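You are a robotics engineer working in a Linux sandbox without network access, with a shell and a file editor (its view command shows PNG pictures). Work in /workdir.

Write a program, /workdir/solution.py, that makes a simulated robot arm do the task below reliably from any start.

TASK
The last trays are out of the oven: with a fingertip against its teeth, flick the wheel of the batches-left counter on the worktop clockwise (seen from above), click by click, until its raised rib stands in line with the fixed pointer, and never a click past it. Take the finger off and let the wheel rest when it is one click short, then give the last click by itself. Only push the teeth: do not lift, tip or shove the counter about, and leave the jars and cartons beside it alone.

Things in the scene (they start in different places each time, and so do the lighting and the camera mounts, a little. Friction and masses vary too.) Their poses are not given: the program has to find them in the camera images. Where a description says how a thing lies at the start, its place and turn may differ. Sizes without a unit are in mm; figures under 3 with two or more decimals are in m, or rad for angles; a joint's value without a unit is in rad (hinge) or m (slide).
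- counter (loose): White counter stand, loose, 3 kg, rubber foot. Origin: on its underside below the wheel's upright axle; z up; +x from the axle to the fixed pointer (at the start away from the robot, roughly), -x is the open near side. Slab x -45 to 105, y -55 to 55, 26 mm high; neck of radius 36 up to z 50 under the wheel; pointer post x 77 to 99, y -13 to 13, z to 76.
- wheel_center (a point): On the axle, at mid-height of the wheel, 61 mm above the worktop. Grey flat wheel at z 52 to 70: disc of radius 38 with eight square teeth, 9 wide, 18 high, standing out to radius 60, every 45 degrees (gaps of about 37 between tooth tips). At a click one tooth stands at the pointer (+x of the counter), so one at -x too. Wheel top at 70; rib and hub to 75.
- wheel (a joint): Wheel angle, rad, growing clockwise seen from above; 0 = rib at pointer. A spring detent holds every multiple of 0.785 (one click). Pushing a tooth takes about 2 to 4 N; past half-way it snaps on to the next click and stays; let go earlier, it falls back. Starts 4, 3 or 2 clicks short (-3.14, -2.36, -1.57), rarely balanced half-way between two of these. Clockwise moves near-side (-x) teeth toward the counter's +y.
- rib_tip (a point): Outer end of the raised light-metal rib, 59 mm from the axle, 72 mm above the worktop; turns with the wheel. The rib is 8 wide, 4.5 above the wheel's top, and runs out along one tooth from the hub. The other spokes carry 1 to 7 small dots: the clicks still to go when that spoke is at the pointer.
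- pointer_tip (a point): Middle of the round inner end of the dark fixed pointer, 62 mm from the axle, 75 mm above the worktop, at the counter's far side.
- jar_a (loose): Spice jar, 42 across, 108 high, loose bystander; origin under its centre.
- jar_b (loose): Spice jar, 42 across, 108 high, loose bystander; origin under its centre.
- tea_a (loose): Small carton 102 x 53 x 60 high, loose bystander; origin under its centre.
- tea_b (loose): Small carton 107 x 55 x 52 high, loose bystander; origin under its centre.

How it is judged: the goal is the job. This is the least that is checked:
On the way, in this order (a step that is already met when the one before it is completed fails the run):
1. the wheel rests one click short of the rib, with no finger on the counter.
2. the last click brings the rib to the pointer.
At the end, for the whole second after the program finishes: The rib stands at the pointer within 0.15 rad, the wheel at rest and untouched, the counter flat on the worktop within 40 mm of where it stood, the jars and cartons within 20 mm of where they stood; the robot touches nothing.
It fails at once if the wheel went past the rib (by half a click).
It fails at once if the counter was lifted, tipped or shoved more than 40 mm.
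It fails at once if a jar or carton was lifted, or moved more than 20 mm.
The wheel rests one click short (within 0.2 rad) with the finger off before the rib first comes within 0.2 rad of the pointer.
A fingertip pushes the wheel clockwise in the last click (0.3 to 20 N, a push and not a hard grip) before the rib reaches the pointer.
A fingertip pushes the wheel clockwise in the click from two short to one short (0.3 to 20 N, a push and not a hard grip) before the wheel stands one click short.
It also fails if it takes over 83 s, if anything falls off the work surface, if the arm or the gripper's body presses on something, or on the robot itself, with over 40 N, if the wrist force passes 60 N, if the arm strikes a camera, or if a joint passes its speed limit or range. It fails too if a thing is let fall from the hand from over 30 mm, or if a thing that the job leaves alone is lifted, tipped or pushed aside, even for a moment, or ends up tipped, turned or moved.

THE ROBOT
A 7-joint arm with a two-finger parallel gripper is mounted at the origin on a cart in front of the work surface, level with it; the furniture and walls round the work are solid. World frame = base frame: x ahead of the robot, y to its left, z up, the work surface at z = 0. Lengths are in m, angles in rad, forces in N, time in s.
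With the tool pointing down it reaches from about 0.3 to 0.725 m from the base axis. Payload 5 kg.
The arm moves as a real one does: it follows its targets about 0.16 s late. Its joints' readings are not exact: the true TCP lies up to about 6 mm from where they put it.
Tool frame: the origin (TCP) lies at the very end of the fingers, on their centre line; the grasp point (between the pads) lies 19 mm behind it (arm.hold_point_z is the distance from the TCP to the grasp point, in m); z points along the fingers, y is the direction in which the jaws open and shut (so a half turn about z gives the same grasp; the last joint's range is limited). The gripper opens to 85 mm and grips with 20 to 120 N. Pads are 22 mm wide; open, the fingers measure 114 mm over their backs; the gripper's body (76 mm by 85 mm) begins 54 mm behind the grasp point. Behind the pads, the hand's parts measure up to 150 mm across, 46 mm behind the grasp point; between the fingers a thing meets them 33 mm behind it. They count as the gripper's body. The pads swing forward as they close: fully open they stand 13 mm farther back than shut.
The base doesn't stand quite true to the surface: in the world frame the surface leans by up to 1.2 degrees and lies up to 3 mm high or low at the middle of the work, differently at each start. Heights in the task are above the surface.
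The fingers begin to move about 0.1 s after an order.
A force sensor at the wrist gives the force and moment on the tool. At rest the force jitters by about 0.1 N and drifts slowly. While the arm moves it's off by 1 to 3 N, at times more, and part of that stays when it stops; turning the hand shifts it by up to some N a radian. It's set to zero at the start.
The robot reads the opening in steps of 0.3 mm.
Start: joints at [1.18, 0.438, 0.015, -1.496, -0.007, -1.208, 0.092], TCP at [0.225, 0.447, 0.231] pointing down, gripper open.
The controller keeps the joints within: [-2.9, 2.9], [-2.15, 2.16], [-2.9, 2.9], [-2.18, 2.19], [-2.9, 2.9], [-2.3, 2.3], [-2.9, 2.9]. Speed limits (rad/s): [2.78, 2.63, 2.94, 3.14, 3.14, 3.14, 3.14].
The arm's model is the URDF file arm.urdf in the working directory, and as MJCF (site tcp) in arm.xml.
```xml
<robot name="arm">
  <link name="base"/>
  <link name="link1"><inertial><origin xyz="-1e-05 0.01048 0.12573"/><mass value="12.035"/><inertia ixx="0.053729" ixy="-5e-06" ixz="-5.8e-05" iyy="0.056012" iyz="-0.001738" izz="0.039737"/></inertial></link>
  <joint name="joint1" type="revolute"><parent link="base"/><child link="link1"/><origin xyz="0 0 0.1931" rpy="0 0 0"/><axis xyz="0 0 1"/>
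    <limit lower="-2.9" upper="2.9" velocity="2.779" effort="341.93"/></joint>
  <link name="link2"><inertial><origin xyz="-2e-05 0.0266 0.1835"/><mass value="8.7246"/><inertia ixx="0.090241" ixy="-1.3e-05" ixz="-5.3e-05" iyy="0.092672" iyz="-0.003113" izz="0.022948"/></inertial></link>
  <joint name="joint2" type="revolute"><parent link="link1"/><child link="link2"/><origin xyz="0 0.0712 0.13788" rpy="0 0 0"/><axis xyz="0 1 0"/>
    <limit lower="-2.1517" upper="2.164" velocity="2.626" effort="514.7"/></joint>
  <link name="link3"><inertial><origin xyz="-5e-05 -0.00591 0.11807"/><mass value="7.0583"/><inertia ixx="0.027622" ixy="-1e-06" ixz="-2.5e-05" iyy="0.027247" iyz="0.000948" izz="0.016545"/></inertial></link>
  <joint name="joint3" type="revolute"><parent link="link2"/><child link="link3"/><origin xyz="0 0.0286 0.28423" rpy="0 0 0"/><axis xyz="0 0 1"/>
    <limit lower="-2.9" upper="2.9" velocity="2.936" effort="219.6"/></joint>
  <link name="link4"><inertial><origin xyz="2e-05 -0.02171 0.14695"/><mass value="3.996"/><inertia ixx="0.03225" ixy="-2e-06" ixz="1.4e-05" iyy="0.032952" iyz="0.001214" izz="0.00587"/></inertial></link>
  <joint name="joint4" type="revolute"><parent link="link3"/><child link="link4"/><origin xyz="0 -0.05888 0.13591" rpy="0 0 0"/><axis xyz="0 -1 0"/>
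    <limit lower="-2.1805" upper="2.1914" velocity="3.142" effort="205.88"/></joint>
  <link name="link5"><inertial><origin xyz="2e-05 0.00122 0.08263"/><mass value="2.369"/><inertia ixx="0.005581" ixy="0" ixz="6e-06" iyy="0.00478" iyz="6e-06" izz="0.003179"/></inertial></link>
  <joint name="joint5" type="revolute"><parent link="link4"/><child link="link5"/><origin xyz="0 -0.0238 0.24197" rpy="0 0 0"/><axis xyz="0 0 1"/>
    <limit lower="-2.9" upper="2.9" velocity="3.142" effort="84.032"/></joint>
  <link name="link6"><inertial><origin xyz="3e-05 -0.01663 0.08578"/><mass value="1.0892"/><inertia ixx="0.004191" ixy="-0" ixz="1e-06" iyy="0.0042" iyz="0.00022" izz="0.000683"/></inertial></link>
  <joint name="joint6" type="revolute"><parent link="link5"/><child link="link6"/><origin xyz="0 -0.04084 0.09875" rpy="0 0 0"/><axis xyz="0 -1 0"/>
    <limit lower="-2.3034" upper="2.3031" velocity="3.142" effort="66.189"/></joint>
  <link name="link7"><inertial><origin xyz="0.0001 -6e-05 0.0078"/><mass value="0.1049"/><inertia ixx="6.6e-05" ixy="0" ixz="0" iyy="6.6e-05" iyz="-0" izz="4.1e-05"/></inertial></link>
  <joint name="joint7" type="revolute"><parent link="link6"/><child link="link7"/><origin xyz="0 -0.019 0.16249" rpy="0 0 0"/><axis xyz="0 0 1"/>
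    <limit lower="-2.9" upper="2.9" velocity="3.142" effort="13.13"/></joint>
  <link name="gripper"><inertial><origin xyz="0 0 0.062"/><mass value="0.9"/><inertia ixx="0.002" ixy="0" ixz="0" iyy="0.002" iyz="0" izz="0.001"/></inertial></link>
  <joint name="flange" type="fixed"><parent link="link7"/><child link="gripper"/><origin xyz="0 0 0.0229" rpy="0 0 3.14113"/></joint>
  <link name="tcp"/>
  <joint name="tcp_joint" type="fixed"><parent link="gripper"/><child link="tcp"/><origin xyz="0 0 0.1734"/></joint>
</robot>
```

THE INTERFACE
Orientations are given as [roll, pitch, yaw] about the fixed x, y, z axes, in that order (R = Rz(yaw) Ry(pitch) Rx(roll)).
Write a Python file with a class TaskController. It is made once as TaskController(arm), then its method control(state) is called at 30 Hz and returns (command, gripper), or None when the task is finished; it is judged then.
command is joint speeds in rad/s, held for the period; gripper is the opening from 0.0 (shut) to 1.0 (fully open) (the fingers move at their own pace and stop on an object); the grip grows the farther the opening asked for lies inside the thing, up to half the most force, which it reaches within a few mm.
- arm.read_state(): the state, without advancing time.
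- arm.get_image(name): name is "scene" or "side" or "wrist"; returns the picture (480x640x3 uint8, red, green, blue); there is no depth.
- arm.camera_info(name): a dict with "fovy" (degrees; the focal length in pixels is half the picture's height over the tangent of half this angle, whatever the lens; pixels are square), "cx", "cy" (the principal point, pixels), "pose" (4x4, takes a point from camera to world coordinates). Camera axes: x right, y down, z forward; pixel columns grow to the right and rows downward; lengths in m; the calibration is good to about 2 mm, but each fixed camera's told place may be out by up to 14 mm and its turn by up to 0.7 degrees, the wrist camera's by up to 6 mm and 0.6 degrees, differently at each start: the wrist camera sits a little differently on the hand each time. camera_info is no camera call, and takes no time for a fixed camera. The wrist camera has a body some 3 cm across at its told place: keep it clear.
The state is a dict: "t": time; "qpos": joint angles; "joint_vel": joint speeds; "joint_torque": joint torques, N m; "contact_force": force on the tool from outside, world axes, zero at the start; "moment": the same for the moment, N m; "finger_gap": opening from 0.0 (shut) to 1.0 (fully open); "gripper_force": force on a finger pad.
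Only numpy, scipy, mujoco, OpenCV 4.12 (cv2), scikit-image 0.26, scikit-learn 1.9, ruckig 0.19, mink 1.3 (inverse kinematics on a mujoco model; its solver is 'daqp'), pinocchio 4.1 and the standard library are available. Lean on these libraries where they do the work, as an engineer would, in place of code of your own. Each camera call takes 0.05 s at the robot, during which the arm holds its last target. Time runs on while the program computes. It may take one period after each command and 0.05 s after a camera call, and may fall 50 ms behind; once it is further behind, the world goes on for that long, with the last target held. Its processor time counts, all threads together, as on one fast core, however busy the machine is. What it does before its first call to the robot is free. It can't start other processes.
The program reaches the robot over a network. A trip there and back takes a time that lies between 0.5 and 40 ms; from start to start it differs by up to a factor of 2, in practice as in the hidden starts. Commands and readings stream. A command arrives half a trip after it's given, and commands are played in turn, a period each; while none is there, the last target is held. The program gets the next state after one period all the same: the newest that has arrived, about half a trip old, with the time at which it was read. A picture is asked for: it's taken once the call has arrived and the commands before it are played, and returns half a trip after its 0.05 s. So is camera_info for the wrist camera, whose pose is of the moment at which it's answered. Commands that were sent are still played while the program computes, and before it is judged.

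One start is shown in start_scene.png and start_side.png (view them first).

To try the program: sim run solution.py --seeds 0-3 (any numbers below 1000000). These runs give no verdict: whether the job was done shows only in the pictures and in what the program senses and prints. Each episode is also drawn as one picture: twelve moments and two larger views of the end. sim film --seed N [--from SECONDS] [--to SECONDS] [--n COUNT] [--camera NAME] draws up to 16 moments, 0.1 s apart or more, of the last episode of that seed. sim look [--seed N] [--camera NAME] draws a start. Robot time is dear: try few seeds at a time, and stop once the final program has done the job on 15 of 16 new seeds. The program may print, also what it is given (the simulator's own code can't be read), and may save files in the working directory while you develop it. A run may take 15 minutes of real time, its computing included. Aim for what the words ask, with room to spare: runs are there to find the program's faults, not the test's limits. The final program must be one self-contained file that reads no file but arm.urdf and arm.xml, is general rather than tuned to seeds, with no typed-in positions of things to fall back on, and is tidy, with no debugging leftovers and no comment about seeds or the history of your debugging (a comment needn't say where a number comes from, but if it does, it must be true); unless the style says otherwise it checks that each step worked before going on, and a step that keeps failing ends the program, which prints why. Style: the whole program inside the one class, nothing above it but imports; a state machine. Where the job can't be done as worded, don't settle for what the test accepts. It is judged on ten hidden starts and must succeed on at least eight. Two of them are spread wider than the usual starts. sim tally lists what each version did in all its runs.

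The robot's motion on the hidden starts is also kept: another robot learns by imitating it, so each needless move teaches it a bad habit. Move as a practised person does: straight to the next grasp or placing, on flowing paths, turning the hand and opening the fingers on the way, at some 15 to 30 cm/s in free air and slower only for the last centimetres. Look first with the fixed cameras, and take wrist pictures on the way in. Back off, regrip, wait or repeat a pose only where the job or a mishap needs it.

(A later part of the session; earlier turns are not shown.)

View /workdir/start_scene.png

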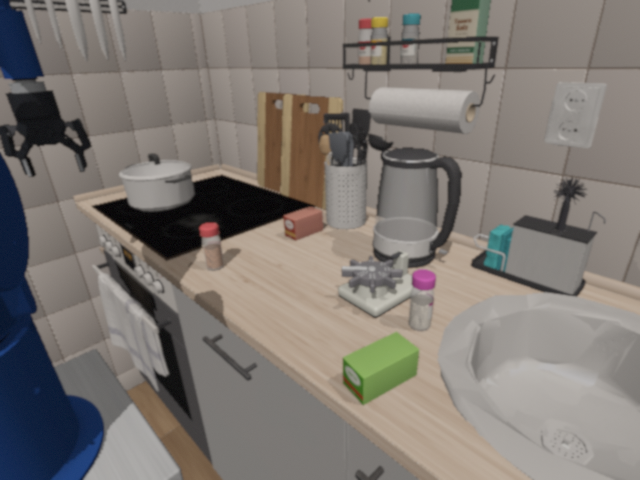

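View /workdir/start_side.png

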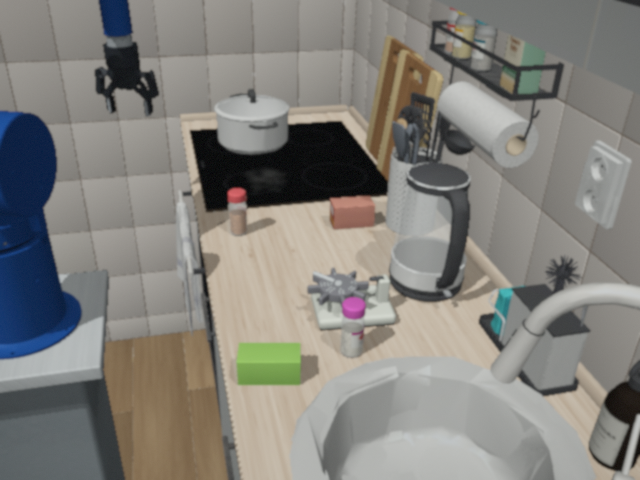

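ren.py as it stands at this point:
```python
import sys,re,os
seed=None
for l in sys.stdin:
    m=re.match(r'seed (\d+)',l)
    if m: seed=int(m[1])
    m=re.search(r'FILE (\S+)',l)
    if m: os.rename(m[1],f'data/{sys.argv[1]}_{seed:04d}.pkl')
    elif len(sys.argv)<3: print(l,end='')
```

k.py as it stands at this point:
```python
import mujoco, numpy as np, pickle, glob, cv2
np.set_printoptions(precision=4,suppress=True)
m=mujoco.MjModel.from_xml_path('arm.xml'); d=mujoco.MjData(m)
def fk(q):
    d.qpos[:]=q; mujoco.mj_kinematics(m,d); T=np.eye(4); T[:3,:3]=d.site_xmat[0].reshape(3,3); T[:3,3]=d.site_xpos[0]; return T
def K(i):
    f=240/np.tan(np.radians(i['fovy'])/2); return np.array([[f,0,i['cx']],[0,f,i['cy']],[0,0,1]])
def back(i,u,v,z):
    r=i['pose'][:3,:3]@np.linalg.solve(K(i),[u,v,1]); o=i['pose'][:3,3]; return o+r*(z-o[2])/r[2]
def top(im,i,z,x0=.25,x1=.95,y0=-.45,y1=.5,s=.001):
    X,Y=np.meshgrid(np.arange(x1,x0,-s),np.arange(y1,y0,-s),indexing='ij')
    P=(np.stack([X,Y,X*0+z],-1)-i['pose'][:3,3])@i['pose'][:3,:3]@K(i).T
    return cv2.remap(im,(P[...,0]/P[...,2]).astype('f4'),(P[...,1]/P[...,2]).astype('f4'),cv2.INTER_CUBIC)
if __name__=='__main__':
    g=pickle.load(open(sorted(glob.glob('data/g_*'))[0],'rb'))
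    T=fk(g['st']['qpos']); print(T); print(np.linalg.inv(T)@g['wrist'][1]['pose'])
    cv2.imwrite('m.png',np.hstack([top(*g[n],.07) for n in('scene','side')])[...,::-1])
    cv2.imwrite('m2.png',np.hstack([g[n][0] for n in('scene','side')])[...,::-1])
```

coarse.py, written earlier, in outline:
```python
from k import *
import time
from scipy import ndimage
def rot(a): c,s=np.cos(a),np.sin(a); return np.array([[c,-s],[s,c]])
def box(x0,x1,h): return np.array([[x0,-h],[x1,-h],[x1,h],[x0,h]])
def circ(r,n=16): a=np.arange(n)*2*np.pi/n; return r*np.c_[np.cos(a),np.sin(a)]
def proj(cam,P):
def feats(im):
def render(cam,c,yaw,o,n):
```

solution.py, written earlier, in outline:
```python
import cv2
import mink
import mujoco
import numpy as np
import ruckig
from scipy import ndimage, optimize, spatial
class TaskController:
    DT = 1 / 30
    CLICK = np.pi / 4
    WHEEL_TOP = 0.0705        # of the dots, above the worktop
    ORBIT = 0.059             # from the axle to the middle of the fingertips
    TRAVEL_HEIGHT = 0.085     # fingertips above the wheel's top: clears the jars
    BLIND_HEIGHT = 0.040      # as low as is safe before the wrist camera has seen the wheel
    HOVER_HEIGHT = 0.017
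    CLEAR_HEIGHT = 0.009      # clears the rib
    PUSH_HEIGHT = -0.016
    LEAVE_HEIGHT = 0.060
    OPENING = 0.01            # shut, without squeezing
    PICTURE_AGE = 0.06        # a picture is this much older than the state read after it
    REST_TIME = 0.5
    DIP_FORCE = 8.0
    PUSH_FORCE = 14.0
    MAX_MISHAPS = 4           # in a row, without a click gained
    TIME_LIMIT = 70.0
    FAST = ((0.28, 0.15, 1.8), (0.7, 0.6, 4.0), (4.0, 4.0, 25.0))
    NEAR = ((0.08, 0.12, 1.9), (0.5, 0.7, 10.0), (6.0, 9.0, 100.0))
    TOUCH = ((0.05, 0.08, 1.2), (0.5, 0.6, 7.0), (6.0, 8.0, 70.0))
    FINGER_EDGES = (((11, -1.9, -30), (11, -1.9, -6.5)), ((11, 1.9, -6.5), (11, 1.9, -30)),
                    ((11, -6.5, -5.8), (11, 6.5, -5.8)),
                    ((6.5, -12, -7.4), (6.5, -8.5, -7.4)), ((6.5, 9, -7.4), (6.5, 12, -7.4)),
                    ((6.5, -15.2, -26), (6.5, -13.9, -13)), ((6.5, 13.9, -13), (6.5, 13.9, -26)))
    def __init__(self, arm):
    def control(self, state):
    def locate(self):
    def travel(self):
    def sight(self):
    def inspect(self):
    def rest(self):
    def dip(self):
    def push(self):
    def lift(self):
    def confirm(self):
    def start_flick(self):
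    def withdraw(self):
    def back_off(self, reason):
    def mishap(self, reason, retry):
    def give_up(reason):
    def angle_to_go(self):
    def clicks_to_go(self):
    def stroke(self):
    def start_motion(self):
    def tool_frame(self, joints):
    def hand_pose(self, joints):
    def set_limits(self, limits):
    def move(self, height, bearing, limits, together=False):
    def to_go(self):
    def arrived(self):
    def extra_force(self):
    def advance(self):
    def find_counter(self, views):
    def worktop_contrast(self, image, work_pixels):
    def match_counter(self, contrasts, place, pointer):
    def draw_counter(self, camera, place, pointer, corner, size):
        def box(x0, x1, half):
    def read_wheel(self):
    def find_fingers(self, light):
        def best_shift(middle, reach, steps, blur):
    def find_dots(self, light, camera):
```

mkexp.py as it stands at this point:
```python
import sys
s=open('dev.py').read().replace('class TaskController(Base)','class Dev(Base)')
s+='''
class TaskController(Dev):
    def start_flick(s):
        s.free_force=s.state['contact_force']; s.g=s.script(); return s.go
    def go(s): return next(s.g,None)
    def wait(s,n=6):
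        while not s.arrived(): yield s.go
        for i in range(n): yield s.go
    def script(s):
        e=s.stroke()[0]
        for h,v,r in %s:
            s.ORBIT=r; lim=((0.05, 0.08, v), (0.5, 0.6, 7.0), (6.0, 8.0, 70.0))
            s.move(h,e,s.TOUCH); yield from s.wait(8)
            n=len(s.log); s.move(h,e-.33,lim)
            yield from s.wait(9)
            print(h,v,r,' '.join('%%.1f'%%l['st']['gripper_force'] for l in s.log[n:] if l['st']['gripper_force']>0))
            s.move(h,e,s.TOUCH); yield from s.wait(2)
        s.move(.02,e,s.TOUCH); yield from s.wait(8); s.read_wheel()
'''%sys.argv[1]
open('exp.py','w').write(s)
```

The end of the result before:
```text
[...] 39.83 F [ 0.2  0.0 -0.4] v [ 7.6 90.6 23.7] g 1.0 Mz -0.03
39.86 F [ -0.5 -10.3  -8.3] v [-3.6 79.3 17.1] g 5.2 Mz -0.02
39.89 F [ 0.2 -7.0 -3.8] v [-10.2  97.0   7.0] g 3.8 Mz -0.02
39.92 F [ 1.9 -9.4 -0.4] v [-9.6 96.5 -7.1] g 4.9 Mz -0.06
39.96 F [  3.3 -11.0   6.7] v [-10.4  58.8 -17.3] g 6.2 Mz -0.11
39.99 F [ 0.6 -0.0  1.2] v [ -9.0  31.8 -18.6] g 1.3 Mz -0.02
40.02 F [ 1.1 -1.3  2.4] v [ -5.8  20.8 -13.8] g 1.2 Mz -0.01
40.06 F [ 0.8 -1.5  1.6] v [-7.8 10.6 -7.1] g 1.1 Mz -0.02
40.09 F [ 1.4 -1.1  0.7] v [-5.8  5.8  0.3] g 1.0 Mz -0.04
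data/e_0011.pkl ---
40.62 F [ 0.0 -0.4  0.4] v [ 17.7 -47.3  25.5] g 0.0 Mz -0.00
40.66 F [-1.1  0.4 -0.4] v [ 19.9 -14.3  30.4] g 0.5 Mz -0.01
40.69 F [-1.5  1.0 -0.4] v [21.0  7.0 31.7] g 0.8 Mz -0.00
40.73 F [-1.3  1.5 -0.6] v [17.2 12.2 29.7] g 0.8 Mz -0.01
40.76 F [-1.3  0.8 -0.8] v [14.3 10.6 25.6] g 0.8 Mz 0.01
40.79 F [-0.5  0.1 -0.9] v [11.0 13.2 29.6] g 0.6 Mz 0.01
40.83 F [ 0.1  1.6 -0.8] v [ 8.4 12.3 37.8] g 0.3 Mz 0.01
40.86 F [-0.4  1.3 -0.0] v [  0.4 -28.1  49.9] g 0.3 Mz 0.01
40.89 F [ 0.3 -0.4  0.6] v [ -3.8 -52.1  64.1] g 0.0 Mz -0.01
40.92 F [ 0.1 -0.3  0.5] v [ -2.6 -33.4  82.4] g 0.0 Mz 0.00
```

```bash
cd /workdir; cat > mkexp3.py <<'E'
import sys
s=open('dev.py').read().replace('class TaskController(Base)','class Dev(Base)')
s+='''
class TaskController(Dev):
    def start_flick(s):
        s.free_force=s.state['contact_force']; s.g=s.script(); return s.go
    def go(s): return next(s.g,None)
    def wait(s,n=6):
        while not s.arrived(): yield s.go
        for i in range(n): yield s.go
    def goto(s,x,y,h,v=.15,a=.9):
        s.motion.target_position=[*(s.axle+s.turn([x+s.ORBIT,y],s.pointer)),s.top+h,s.pointer]
        s.set_limits(((v,max(v,.1),1.5),(a,a,6),(15*a,15*a,60))); s.motion.synchronization=ruckig.Synchronization.Phase
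    def look(s):
        s.pointer_seen=False; s.read_wheel()
    def script(s):
        for name,x,y0,y1,h0,h1,v in %s:
            s.goto(x,y0,.02); yield from s.wait(0)
            s.goto(x,y0,h0); yield from s.wait(6)
            n=len(s.log); s.goto(x,y1,h1,v,max(.7,v*10))
            yield from s.wait(9)
            print(name,v,' '.join('%%.1f'%%l['st']['gripper_force'] for l in s.log[n:] if l['st']['gripper_force']>0))
            s.goto(x,y1,.025); yield from s.wait(0)
            s.goto(x,0,.03); yield from s.wait(6); s.look()
'''%sys.argv[1]
open('exp.py','w').write(s)
E
python mkexp3.py "[('swipe',-.0605,-.04*d,.04*d,-.013,-.013,v) for v in (.25,.18,.12) for d in (1,-1,1,-1)]"; sim run exp.py --seeds 11-11 | python ren.py f
```

```text
seed 11: ran (40.91 s, 0.05 s of it while the program computed)
  peaks (forces smoothed over 0.04 s; joint_speed as a share of its limit): {'wrist_N': 9.8, 'joint_speed': 0.45}
  printed:
    2.37 sight True [531.1  73.5] 67.9 ptr -40.5 togo 4.025 [ 4.6 -0.9 -4.8]
    2.86 inspect True [531.9  73.1] 66.8 ptr -40.5 togo 4.024 [ 4.6 -0.9 -4.8]
    swipe 0.25 0.9 1.3 0.8 0.4 4.8 0.7 0.7 0.6 0.2 0.1
    5.96 go True [532.   73.4] 67.9 ptr -40.0 togo 3.006 
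    swipe 0.25 1.3 1.5 0.7 0.5
    8.82 go True [531.9  73.5] 67.8 ptr -40.5 togo 4.023 
    swipe 0.25 2.3 1.7 0.9 0.3 3.4 0.6 0.2
    11.68 go True [531.9  73.4] 67.9 ptr -40.0 togo 3.007 
    swipe 0.25 1.1 0.8 1.3 0.5
    14.57 go True [531.7  73.5] 67.9 ptr -40.5 togo 4.022 
    swipe 0.18 1.1 1.6 1.1 0.5 0.2 2.0 1.2 0.6 0.2 0.0
    17.54 go True [532.   73.4] 67.8 ptr -40.0 togo 3.007 
    swipe 0.18 1.4 5.4 1.1 0.8 0.4
    20.51 go True [531.9  73.4] 68.0 ptr -40.5 togo 4.023 
    swipe 0.18 1.2 1.6 1.1 0.5 0.2 2.3 1.6 0.9 0.4 0.1 0.0 0.0
    23.47 go True [532.   73.5] 67.8 ptr -40.0 togo 3.006 
    swipe 0.18 0.7 1.2 0.0 1.0 0.4
    26.43 go True [531.8  73.6] 67.6 ptr -40.5 togo 4.021 
    swipe 0.12 1.5 2.1 0.9 0.8 0.4 0.4 0.1 0.0 0.8 0.2 0.0 0.0
    29.56 go True [532.   73.5] 67.7 ptr -40.0 togo 3.010 
    swipe 0.12 0.5 6.5 2.7 3.9 3.5 3.6 3.9 4.0 4.2 4.1 4.0 7.2 0.9 1.1 1.0 0.9 0.9
    32.69 go True [516.9  55.1] 67.7 ptr -18.0 togo 3.000 
    swipe 0.12 1.7 1.9 0.5 0.5 0.5 0.2 0.1 0.1
    36.18 go True [516.9  55.1] 67.9 ptr -19.0 togo 2.019 
    swipe 0.12 0.8 1.2 0.9 0.9 0.7 0.6 0.5 0.1 0.0 0.0
    39.54 go True [516.8  55.1] 67.9 ptr -18.5 togo 3.012 
seed 11 drawn, picture: /workdir/pics/film_43_11.png
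1 run
```

```bash
cd /workdir; cat > sw.py <<'E'
from k import *
import sys
np.set_printoptions(precision=1,suppress=True,floatmode='fixed')
g=pickle.load(open(sys.argv[1],'rb')); L=g['log']; f0=None
for j,l in enumerate(L):
    if not float(sys.argv[2])<l['st']['t']<float(sys.argv[3]): continue
    if f0 is None: f0=l['st']['contact_force']
    a=l['ptr']; B=np.array([[np.cos(a),np.sin(a),0],[-np.sin(a),np.cos(a),0],[0,0,1]]); p=fk(l['st']['qpos'])[:3,3]
    v=B@(p-fk(L[j-1]['st']['qpos'])[:3,3])*1e3/(l['st']['t']-L[j-1]['st']['t']+1e-9)
    print('%.2f %-8s'%(l['st']['t'],l['phase']),'p',B@(p-np.r_[l['axle'],l['top']])*1e3,'v',v,'F',B@(l['st']['contact_force']-f0),'g %.1f'%l['st']['gripper_force'])
E
python sw.py data/f_0011.pkl 3.9 5.2; echo; python sw.py data/f_0011.pkl 30.6 31.9
cat > by.py <<'E'
from coarse import *
from solution import TaskController as TC
class A:
    def camera_info(s,n): return s.ci
a=A(); t=TC(a); out=[]
def cam(ci): a.ci=ci; return t.camera('x')
for f in sorted(glob.glob('data/g_*')):
    g=pickle.load(open(f,'rb')); V=[(g[n][0],cam(g[n][1])) for n in('scene','side')]; c,yaw=t.find_counter(V)
    X=np.stack(np.meshgrid(np.arange(.3,.75,.002),np.arange(-.4,.45,.002),indexing='ij'),-1); res=[]
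    for name,z,fn in (('jar',.1,lambda h,s,v:((h>145)|(h<3))&(s>120)&(v>90)),('green',.055,lambda h,s,v:(h>35)&(h<55)&(s>80)),('red',.052,lambda h,s,v:(h>3)&(h<10)&(s>85)&(v>110))):
        M=1
        for im,cm in V:
            hsv=cv2.cvtColor(im,cv2.COLOR_RGB2HSV); M=M*t.sample(fn(*hsv.transpose(2,0,1)).astype('f4'),t.project(cm,X,z))
        P=(X[cv2.erode((M>.5).astype('u1'),np.ones((3,3)))>0]-c)@rot(yaw)
        if len(P):
            d=np.hypot(P[:,0]+.062,np.maximum(0,np.abs(P[:,1]+.005)-.035)); res.append('%s r%3.0f path%3.0f at%s'%(name,1e3*np.linalg.norm(P,axis=1).min(),1e3*d.min(),(P[d.argmin()]*1e3).round()))
    print(f[-6:-4],*res)
E
python by.py
```

```text
3.92 go       p [-57.6 -35.9   9.5] v [   4.9   -5.0 -102.8] F [0.0 0.0 0.0] g 0.0
3.96 go       p [-57.8 -36.6   5.3] v [  -5.2  -20.2 -125.9] F [ 0.1  0.5 -0.2] g 0.0
3.99 go       p [-58.2 -37.6   0.7] v [ -14.3  -30.9 -136.5] F [ 0.8  0.5 -0.2] g 0.0
4.03 go       p [-58.9 -38.8  -3.7] v [ -20.5  -35.5 -132.4] F [ 0.0  0.0 -0.9] g 0.0
4.06 go       p [-59.7 -39.9  -7.6] v [ -23.5  -33.2 -116.7] F [-0.1 -0.8 -1.7] g 0.0
4.09 go       p [-60.3 -40.7 -10.6] v [-17.4 -26.1 -89.9] F [ 0.6 -1.3 -1.6] g 0.0
4.12 go       p [-60.6 -41.3 -12.6] v [-10.2 -15.3 -59.8] F [-0.2 -1.4 -1.8] g 0.0
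4.16 go       p [-60.7 -41.4 -13.7] v [ -2.5  -3.4 -33.1] F [ 0.0 -1.0 -1.7] g 0.0
4.19 go       p [-60.6 -41.2 -14.0] v [  3.6   4.3 -10.5] F [-0.1 -0.7 -1.2] g 0.0
4.22 go       p [-60.4 -40.9 -14.0] v [5.4 9.0 1.1] F [ 0.1 -0.2 -0.3] g 0.0
4.26 go       p [-60.3 -40.8 -14.0] v [ 2.5  3.6 -0.6] F [ 0.0 -0.3 -0.6] g 0.0
4.29 go       p [-60.3 -40.7 -14.0] v [2.1 2.3 0.6] F [ 0.0 -0.4 -0.6] g 0.0
4.33 go       p [-60.3 -40.8 -14.0] v [-0.8 -0.9 -0.9] F [-0.0 -0.5 -0.7] g 0.0
4.36 go       p [-60.1 -40.6 -13.9] v [3.9 5.2 2.6] F [-0.4 -1.5 -1.3] g 0.0
4.39 go       p [-59.2 -38.6 -13.5] v [27.8 59.1 13.8] F [-0.1 -1.4 -1.2] g 0.0
4.42 go       p [-58.2 -34.7 -12.6] v [ 31.8 116.5  25.8] F [ 0.5 -2.0 -1.4] g 0.0
4.46 go       p [-57.2 -28.9 -11.5] v [ 28.1 176.0  32.3] F [-0.7 -2.5 -0.3] g 0.0
4.49 go       p [-56.3 -20.7 -10.5] v [ 28.5 243.7  30.2] F [ 0.4 -2.2 -0.3] g 0.0
4.53 go       p [-55.7 -11.5  -9.9] v [ 15.7 277.3  18.6] F [-3.9 -7.5 -3.5] g 0.9
4.56 go       p [-55.5  -1.3  -9.6] v [  6.7 305.0   9.2] F [ 0.1 -5.9 -1.5] g 1.3
4.59 go       p [-55.3   9.3  -9.7] v [  5.9 319.7  -4.3] F [-0.1 -2.1  0.2] g 0.8
4.62 go       p [-55.3  19.2 -10.2] v [  0.3 297.0 -14.9] F [-1.4 -0.8 -0.3] g 0.4
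4.66 go       p [-55.5  27.4 -11.1] v [ -6.4 246.8 -24.8] F [-0.3  1.0 -0.1] g 0.0
4.69 go       p [-56.1  32.8 -12.2] v [-18.4 161.7 -33.1] F [-2.1 -9.7  2.6] g 4.8
4.72 go       p [-57.2  35.8 -13.3] v [-31.3  89.4 -35.3] F [-2.5 -0.0 -0.4] g 0.7
4.76 go       p [-57.8  37.3 -14.3] v [-19.0  43.3 -28.9] F [-1.7 -0.6 -0.9] g 0.7
4.79 go       p [-58.5  37.4 -14.8] v [-20.8   5.7 -15.1] F [-1.5 -0.5 -0.3] g 0.6
4.83 go       p [-59.0  37.2 -14.8] v [-15.3  -8.9   0.9] F [-0.9 -0.4 -1.0] g 0.2
4.86 go       p [-59.2  36.8 -14.6] v [-4.7 -9.8  4.3] F [-0.4 -0.5 -0.8] g 0.1
4.89 go       p [-59.2  36.7 -14.5] v [-1.6 -3.5  5.2] F [-0.1 -0.6 -0.6] g 0.0
4.92 go       p [-59.2  36.8 -14.2] v [1.4 4.0 6.8] F [-0.2 -0.7 -0.9] g 0.1
4.96 go       p [-59.0  37.1 -14.0] v [4.9 7.7 7.9] F [ 0.0 -0.7 -1.0] g 0.1
4.99 go       p [-58.8  37.5 -13.7] v [ 6.0 10.6  8.7] F [-0.2 -0.8 -0.9] g 0.2
5.03 go       p [-58.7  37.7 -13.4] v [2.8 8.6 7.8] F [-0.2 -0.9 -0.8] g 0.2
5.06 go       p [-58.8  37.9 -13.2] v [-2.0  5.7  7.6] F [-0.2 -0.8 -0.6] g 0.1
5.09 go       p [-59.1  37.8 -12.9] v [-9.0 -2.7  7.6] F [-0.4 -0.7 -0.9] g 0.0
5.12 go       p [-59.6  37.6 -12.3] v [-13.9  -8.4  17.9] F [-0.6 -0.3 -0.8] g 0.0
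5.16 go       p [-60.1  37.2 -11.1] v [-16.2 -12.1  37.1] F [-0.2 -0.4 -1.6] g 0.0
5.19 go       p [-60.5  36.9  -8.8] v [-13.2  -7.9  67.2] F [-0.3 -0.2 -1.7] g 0.0

30.62 go       p [-60.5  38.1 -13.2] v [ -8.0  -8.6 -43.6] F [0.0 0.0 0.0] g 0.0
30.66 go       p [-60.5  38.2 -13.8] v [  0.6   3.6 -18.1] F [ 0.2 -0.4  0.8] g 0.0
30.69 go       p [-60.3  38.7 -13.8] v [ 5.0 13.8  0.7] F [ 0.5 -0.0  1.5] g 0.0
30.73 go       p [-60.2  38.9 -13.8] v [ 1.4  7.2 -1.2] F [ 0.4 -0.0  1.0] g 0.0
30.76 go       p [-60.2  39.2 -13.8] v [1.4 8.5 0.7] F [ 0.1 -0.2  1.2] g 0.0
30.79 go       p [-60.1  39.4 -13.9] v [ 3.0  5.0 -1.2] F [0.2 0.2 1.4] g 0.0
30.82 go       p [-60.2  39.2 -14.2] v [-2.4 -4.1 -9.3] F [0.3 0.4 1.7] g 0.0
30.86 go       p [-60.6  38.5 -14.9] v [-13.7 -23.5 -20.8] F [0.3 0.5 1.6] g 0.0
30.89 go       p [-61.6  36.8 -15.7] v [-27.4 -50.7 -25.4] F [0.8 1.3 1.5] g 0.0
30.93 go       p [-62.6  33.9 -16.5] v [-30.6 -87.6 -23.6] F [0.7 1.2 0.4] g 0.0
30.96 go       p [-63.5  29.8 -17.0] v [ -27.3 -120.4  -15.1] F [0.2 0.5 0.7] g 0.0
30.99 go       p [-64.2  25.1 -17.2] v [ -20.9 -141.1   -6.2] F [0.3 0.5 0.6] g 0.0
31.02 go       p [-64.5  20.1 -17.1] v [ -10.5 -151.0    3.4] F [0.6 0.2 1.1] g 0.0
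31.06 go       p [-64.6  15.0 -16.8] v [  -1.0 -153.7    9.6] F [-0.0 -0.3  0.8] g 0.5
31.09 go       p [-64.3  10.8 -16.3] v [   9.3 -125.8   14.6] F [-8.1 14.5 -5.5] g 6.5
31.12 go       p [-63.7   6.0 -15.8] v [  16.9 -145.2   15.5] F [-0.1  5.7 -2.6] g 2.7
31.16 go       p [-63.5   1.0 -15.4] v [   4.4 -147.9   10.7] F [-3.4  7.7 -3.9] g 3.9
31.19 go       p [-63.3  -4.1 -15.1] v [   6.8 -152.8    9.3] F [-0.5  6.9 -3.8] g 3.5
31.23 go       p [-63.1  -9.1 -14.9] v [   6.7 -150.1    5.1] F [-0.1  7.6 -4.1] g 3.6
31.26 go       p [-62.9 -14.2 -14.8] v [   6.3 -153.1    2.9] F [ 1.5  7.7 -2.9] g 3.9
31.29 go       p [-62.6 -19.1 -14.7] v [   7.1 -148.3    2.9] F [ 1.6  8.8 -1.8] g 4.0
31.32 go       p [-62.5 -23.9 -14.6] v [   4.9 -144.7    3.5] F [ 3.6  9.3 -1.8] g 4.2
31.36 go       p [-62.4 -28.3 -14.4] v [   3.1 -131.0    5.8] F [ 1.9  8.8 -0.5] g 4.1
31.39 go       p [-62.3 -32.0 -14.2] v [   2.2 -111.7    6.5] F [ 1.9  8.3 -1.4] g 4.0
31.43 go       p [-62.4 -35.0 -14.0] v [ -3.6 -89.2   7.2] F [-0.7 11.9 -1.2] g 7.2
31.46 go       p [-62.5 -37.3 -13.8] v [ -1.9 -69.1   5.3] F [1.3 1.3 1.3] g 0.9
31.49 go       p [-62.5 -38.5 -13.7] v [ -0.9 -36.1   3.4] F [1.0 2.3 1.0] g 1.1
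31.52 go       p [-62.3 -38.9 -13.6] v [  6.0 -12.0   1.9] F [-0.3  2.1  1.3] g 1.0
31.56 go       p [-62.1 -39.0 -13.6] v [ 7.5 -3.0  0.0] F [-0.8  1.8  0.8] g 0.9
31.59 go       p [-61.9 -39.1 -13.6] v [ 5.5 -1.6  0.1] F [-1.3  1.4  1.1] g 0.9
31.62 go       p [-61.8 -39.1 -13.6] v [ 3.3 -1.5 -0.1] F [-1.5  1.3  1.1] g 1.0
31.66 go       p [-61.7 -39.2 -13.6] v [ 2.4 -1.8 -0.7] F [-2.2  1.5  0.9] g 1.1
31.69 go       p [-61.5 -39.3 -13.6] v [ 4.3 -2.5  0.5] F [-2.5  1.5  1.0] g 1.2
31.73 go       p [-61.4 -39.3 -13.6] v [ 4.2 -2.0 -0.2] F [-2.9  1.9  1.3] g 1.4
31.76 go       p [-61.3 -39.4 -13.6] v [ 3.5 -3.4  0.1] F [-3.2  2.1  1.0] g 1.7
31.79 go       p [-61.1 -39.4 -13.4] v [6.8 0.1 6.5] F [-3.1  2.3  0.3] g 1.7
31.82 go       p [-60.8 -39.3 -12.9] v [ 9.3  3.5 15.0] F [-2.4  2.3 -0.4] g 1.4
31.86 go       p [-60.3 -39.0 -11.9] v [13.1  9.1 29.8] F [-4.0  1.0 -2.2] g 2.2
31.89 go       p [-60.3 -39.3 -10.3] v [ 0.3 -8.6 48.5] F [-2.1  2.6 -1.9] g 1.7
00 jar r239 path208 at[-33. 236.] green r207 path167 at[ -32. -204.] red r276 path287 at[131. 243.]
01 jar r206 path179 at[-24. 204.] green r270 path199 at[-186. -196.] red r107 path126 at[45. 97.]
02 jar r218 path155 at[-153.  156.] green r246 path228 at[  13. -256.] red r243 path221 at[ -4. 243.]
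03 jar r225 path189 at[-78. 218.] green r265 path235 at[   5. -265.] red r242 path249 at[ 98. 221.]
04 jar r188 path123 at[-142.  123.] green r377 path341 at[  -7. -377.] red r114 path102 at[-16. 120.]
05 jar r105 path105 at[  4. 111.] green r373 path307 at[-206. -311.] red r137 path178 at[107.  86.]
06 jar r230 path224 at[  77. -217.] green r213 path154 at[-105. -188.] red r195 path199 at[ 63. 185.]
07 jar r125 path 82 at[-59. 112.] green r379 path312 at[-217. -311.] red r176 path229 at[164.  67.]
08 jar r193 path175 at[ -4. 195.] green r287 path215 at[-205. -200.] red r187 path226 at[148. 114.]
09 jar r353 path358 at[148. 320.] green r129 path 58 at[-98. -86.] red r318 path356 at[260. 182.]
10 jar r307 path243 at[-215.  219.] green r230 path194 at[ -51. -234.] red r199 path181 at[  1. 200.]
11 green r290 path277 at[  79. -279.] red r193 path145 at[-86. 173.]
12 jar r401 path381 at[  82. -392.] green r402 path354 at[ -78. -394.] red r130 path162 at[ 81. 106.]
13 jar r254 path223 at[-38. 252.] green r252 path201 at[ -97. -237.] red r272 path278 at[107. 250.]
14 jar r220 path205 at[ 10. 222.] green r333 path286 at[ -86. -325.] red r247 path278 at[168. 187.]
15 jar r164 path 96 at[-156.   52.] green r356 path356 at[ 146. -329.] red r136 path133 at[ 21. 134.]
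16 jar r231 path213 at[  8. 231.] green r289 path233 at[-104. -269.] red r255 path295 at[211. 143.]
17 jar r112 path110 at[  19. -114.] green r157 path114 at[ -49. -154.] red r291 path262 at[-30. 290.]
18 jar r255 path210 at[-92. 238.] green r288 path260 at[   6. -291.] red r215 path219 at[ 75. 202.]
19 jar r139 path 71 at[-121.   69.] green r377 path344 at[   7. -377.] red r147 path176 at[ 82. 132.]
```

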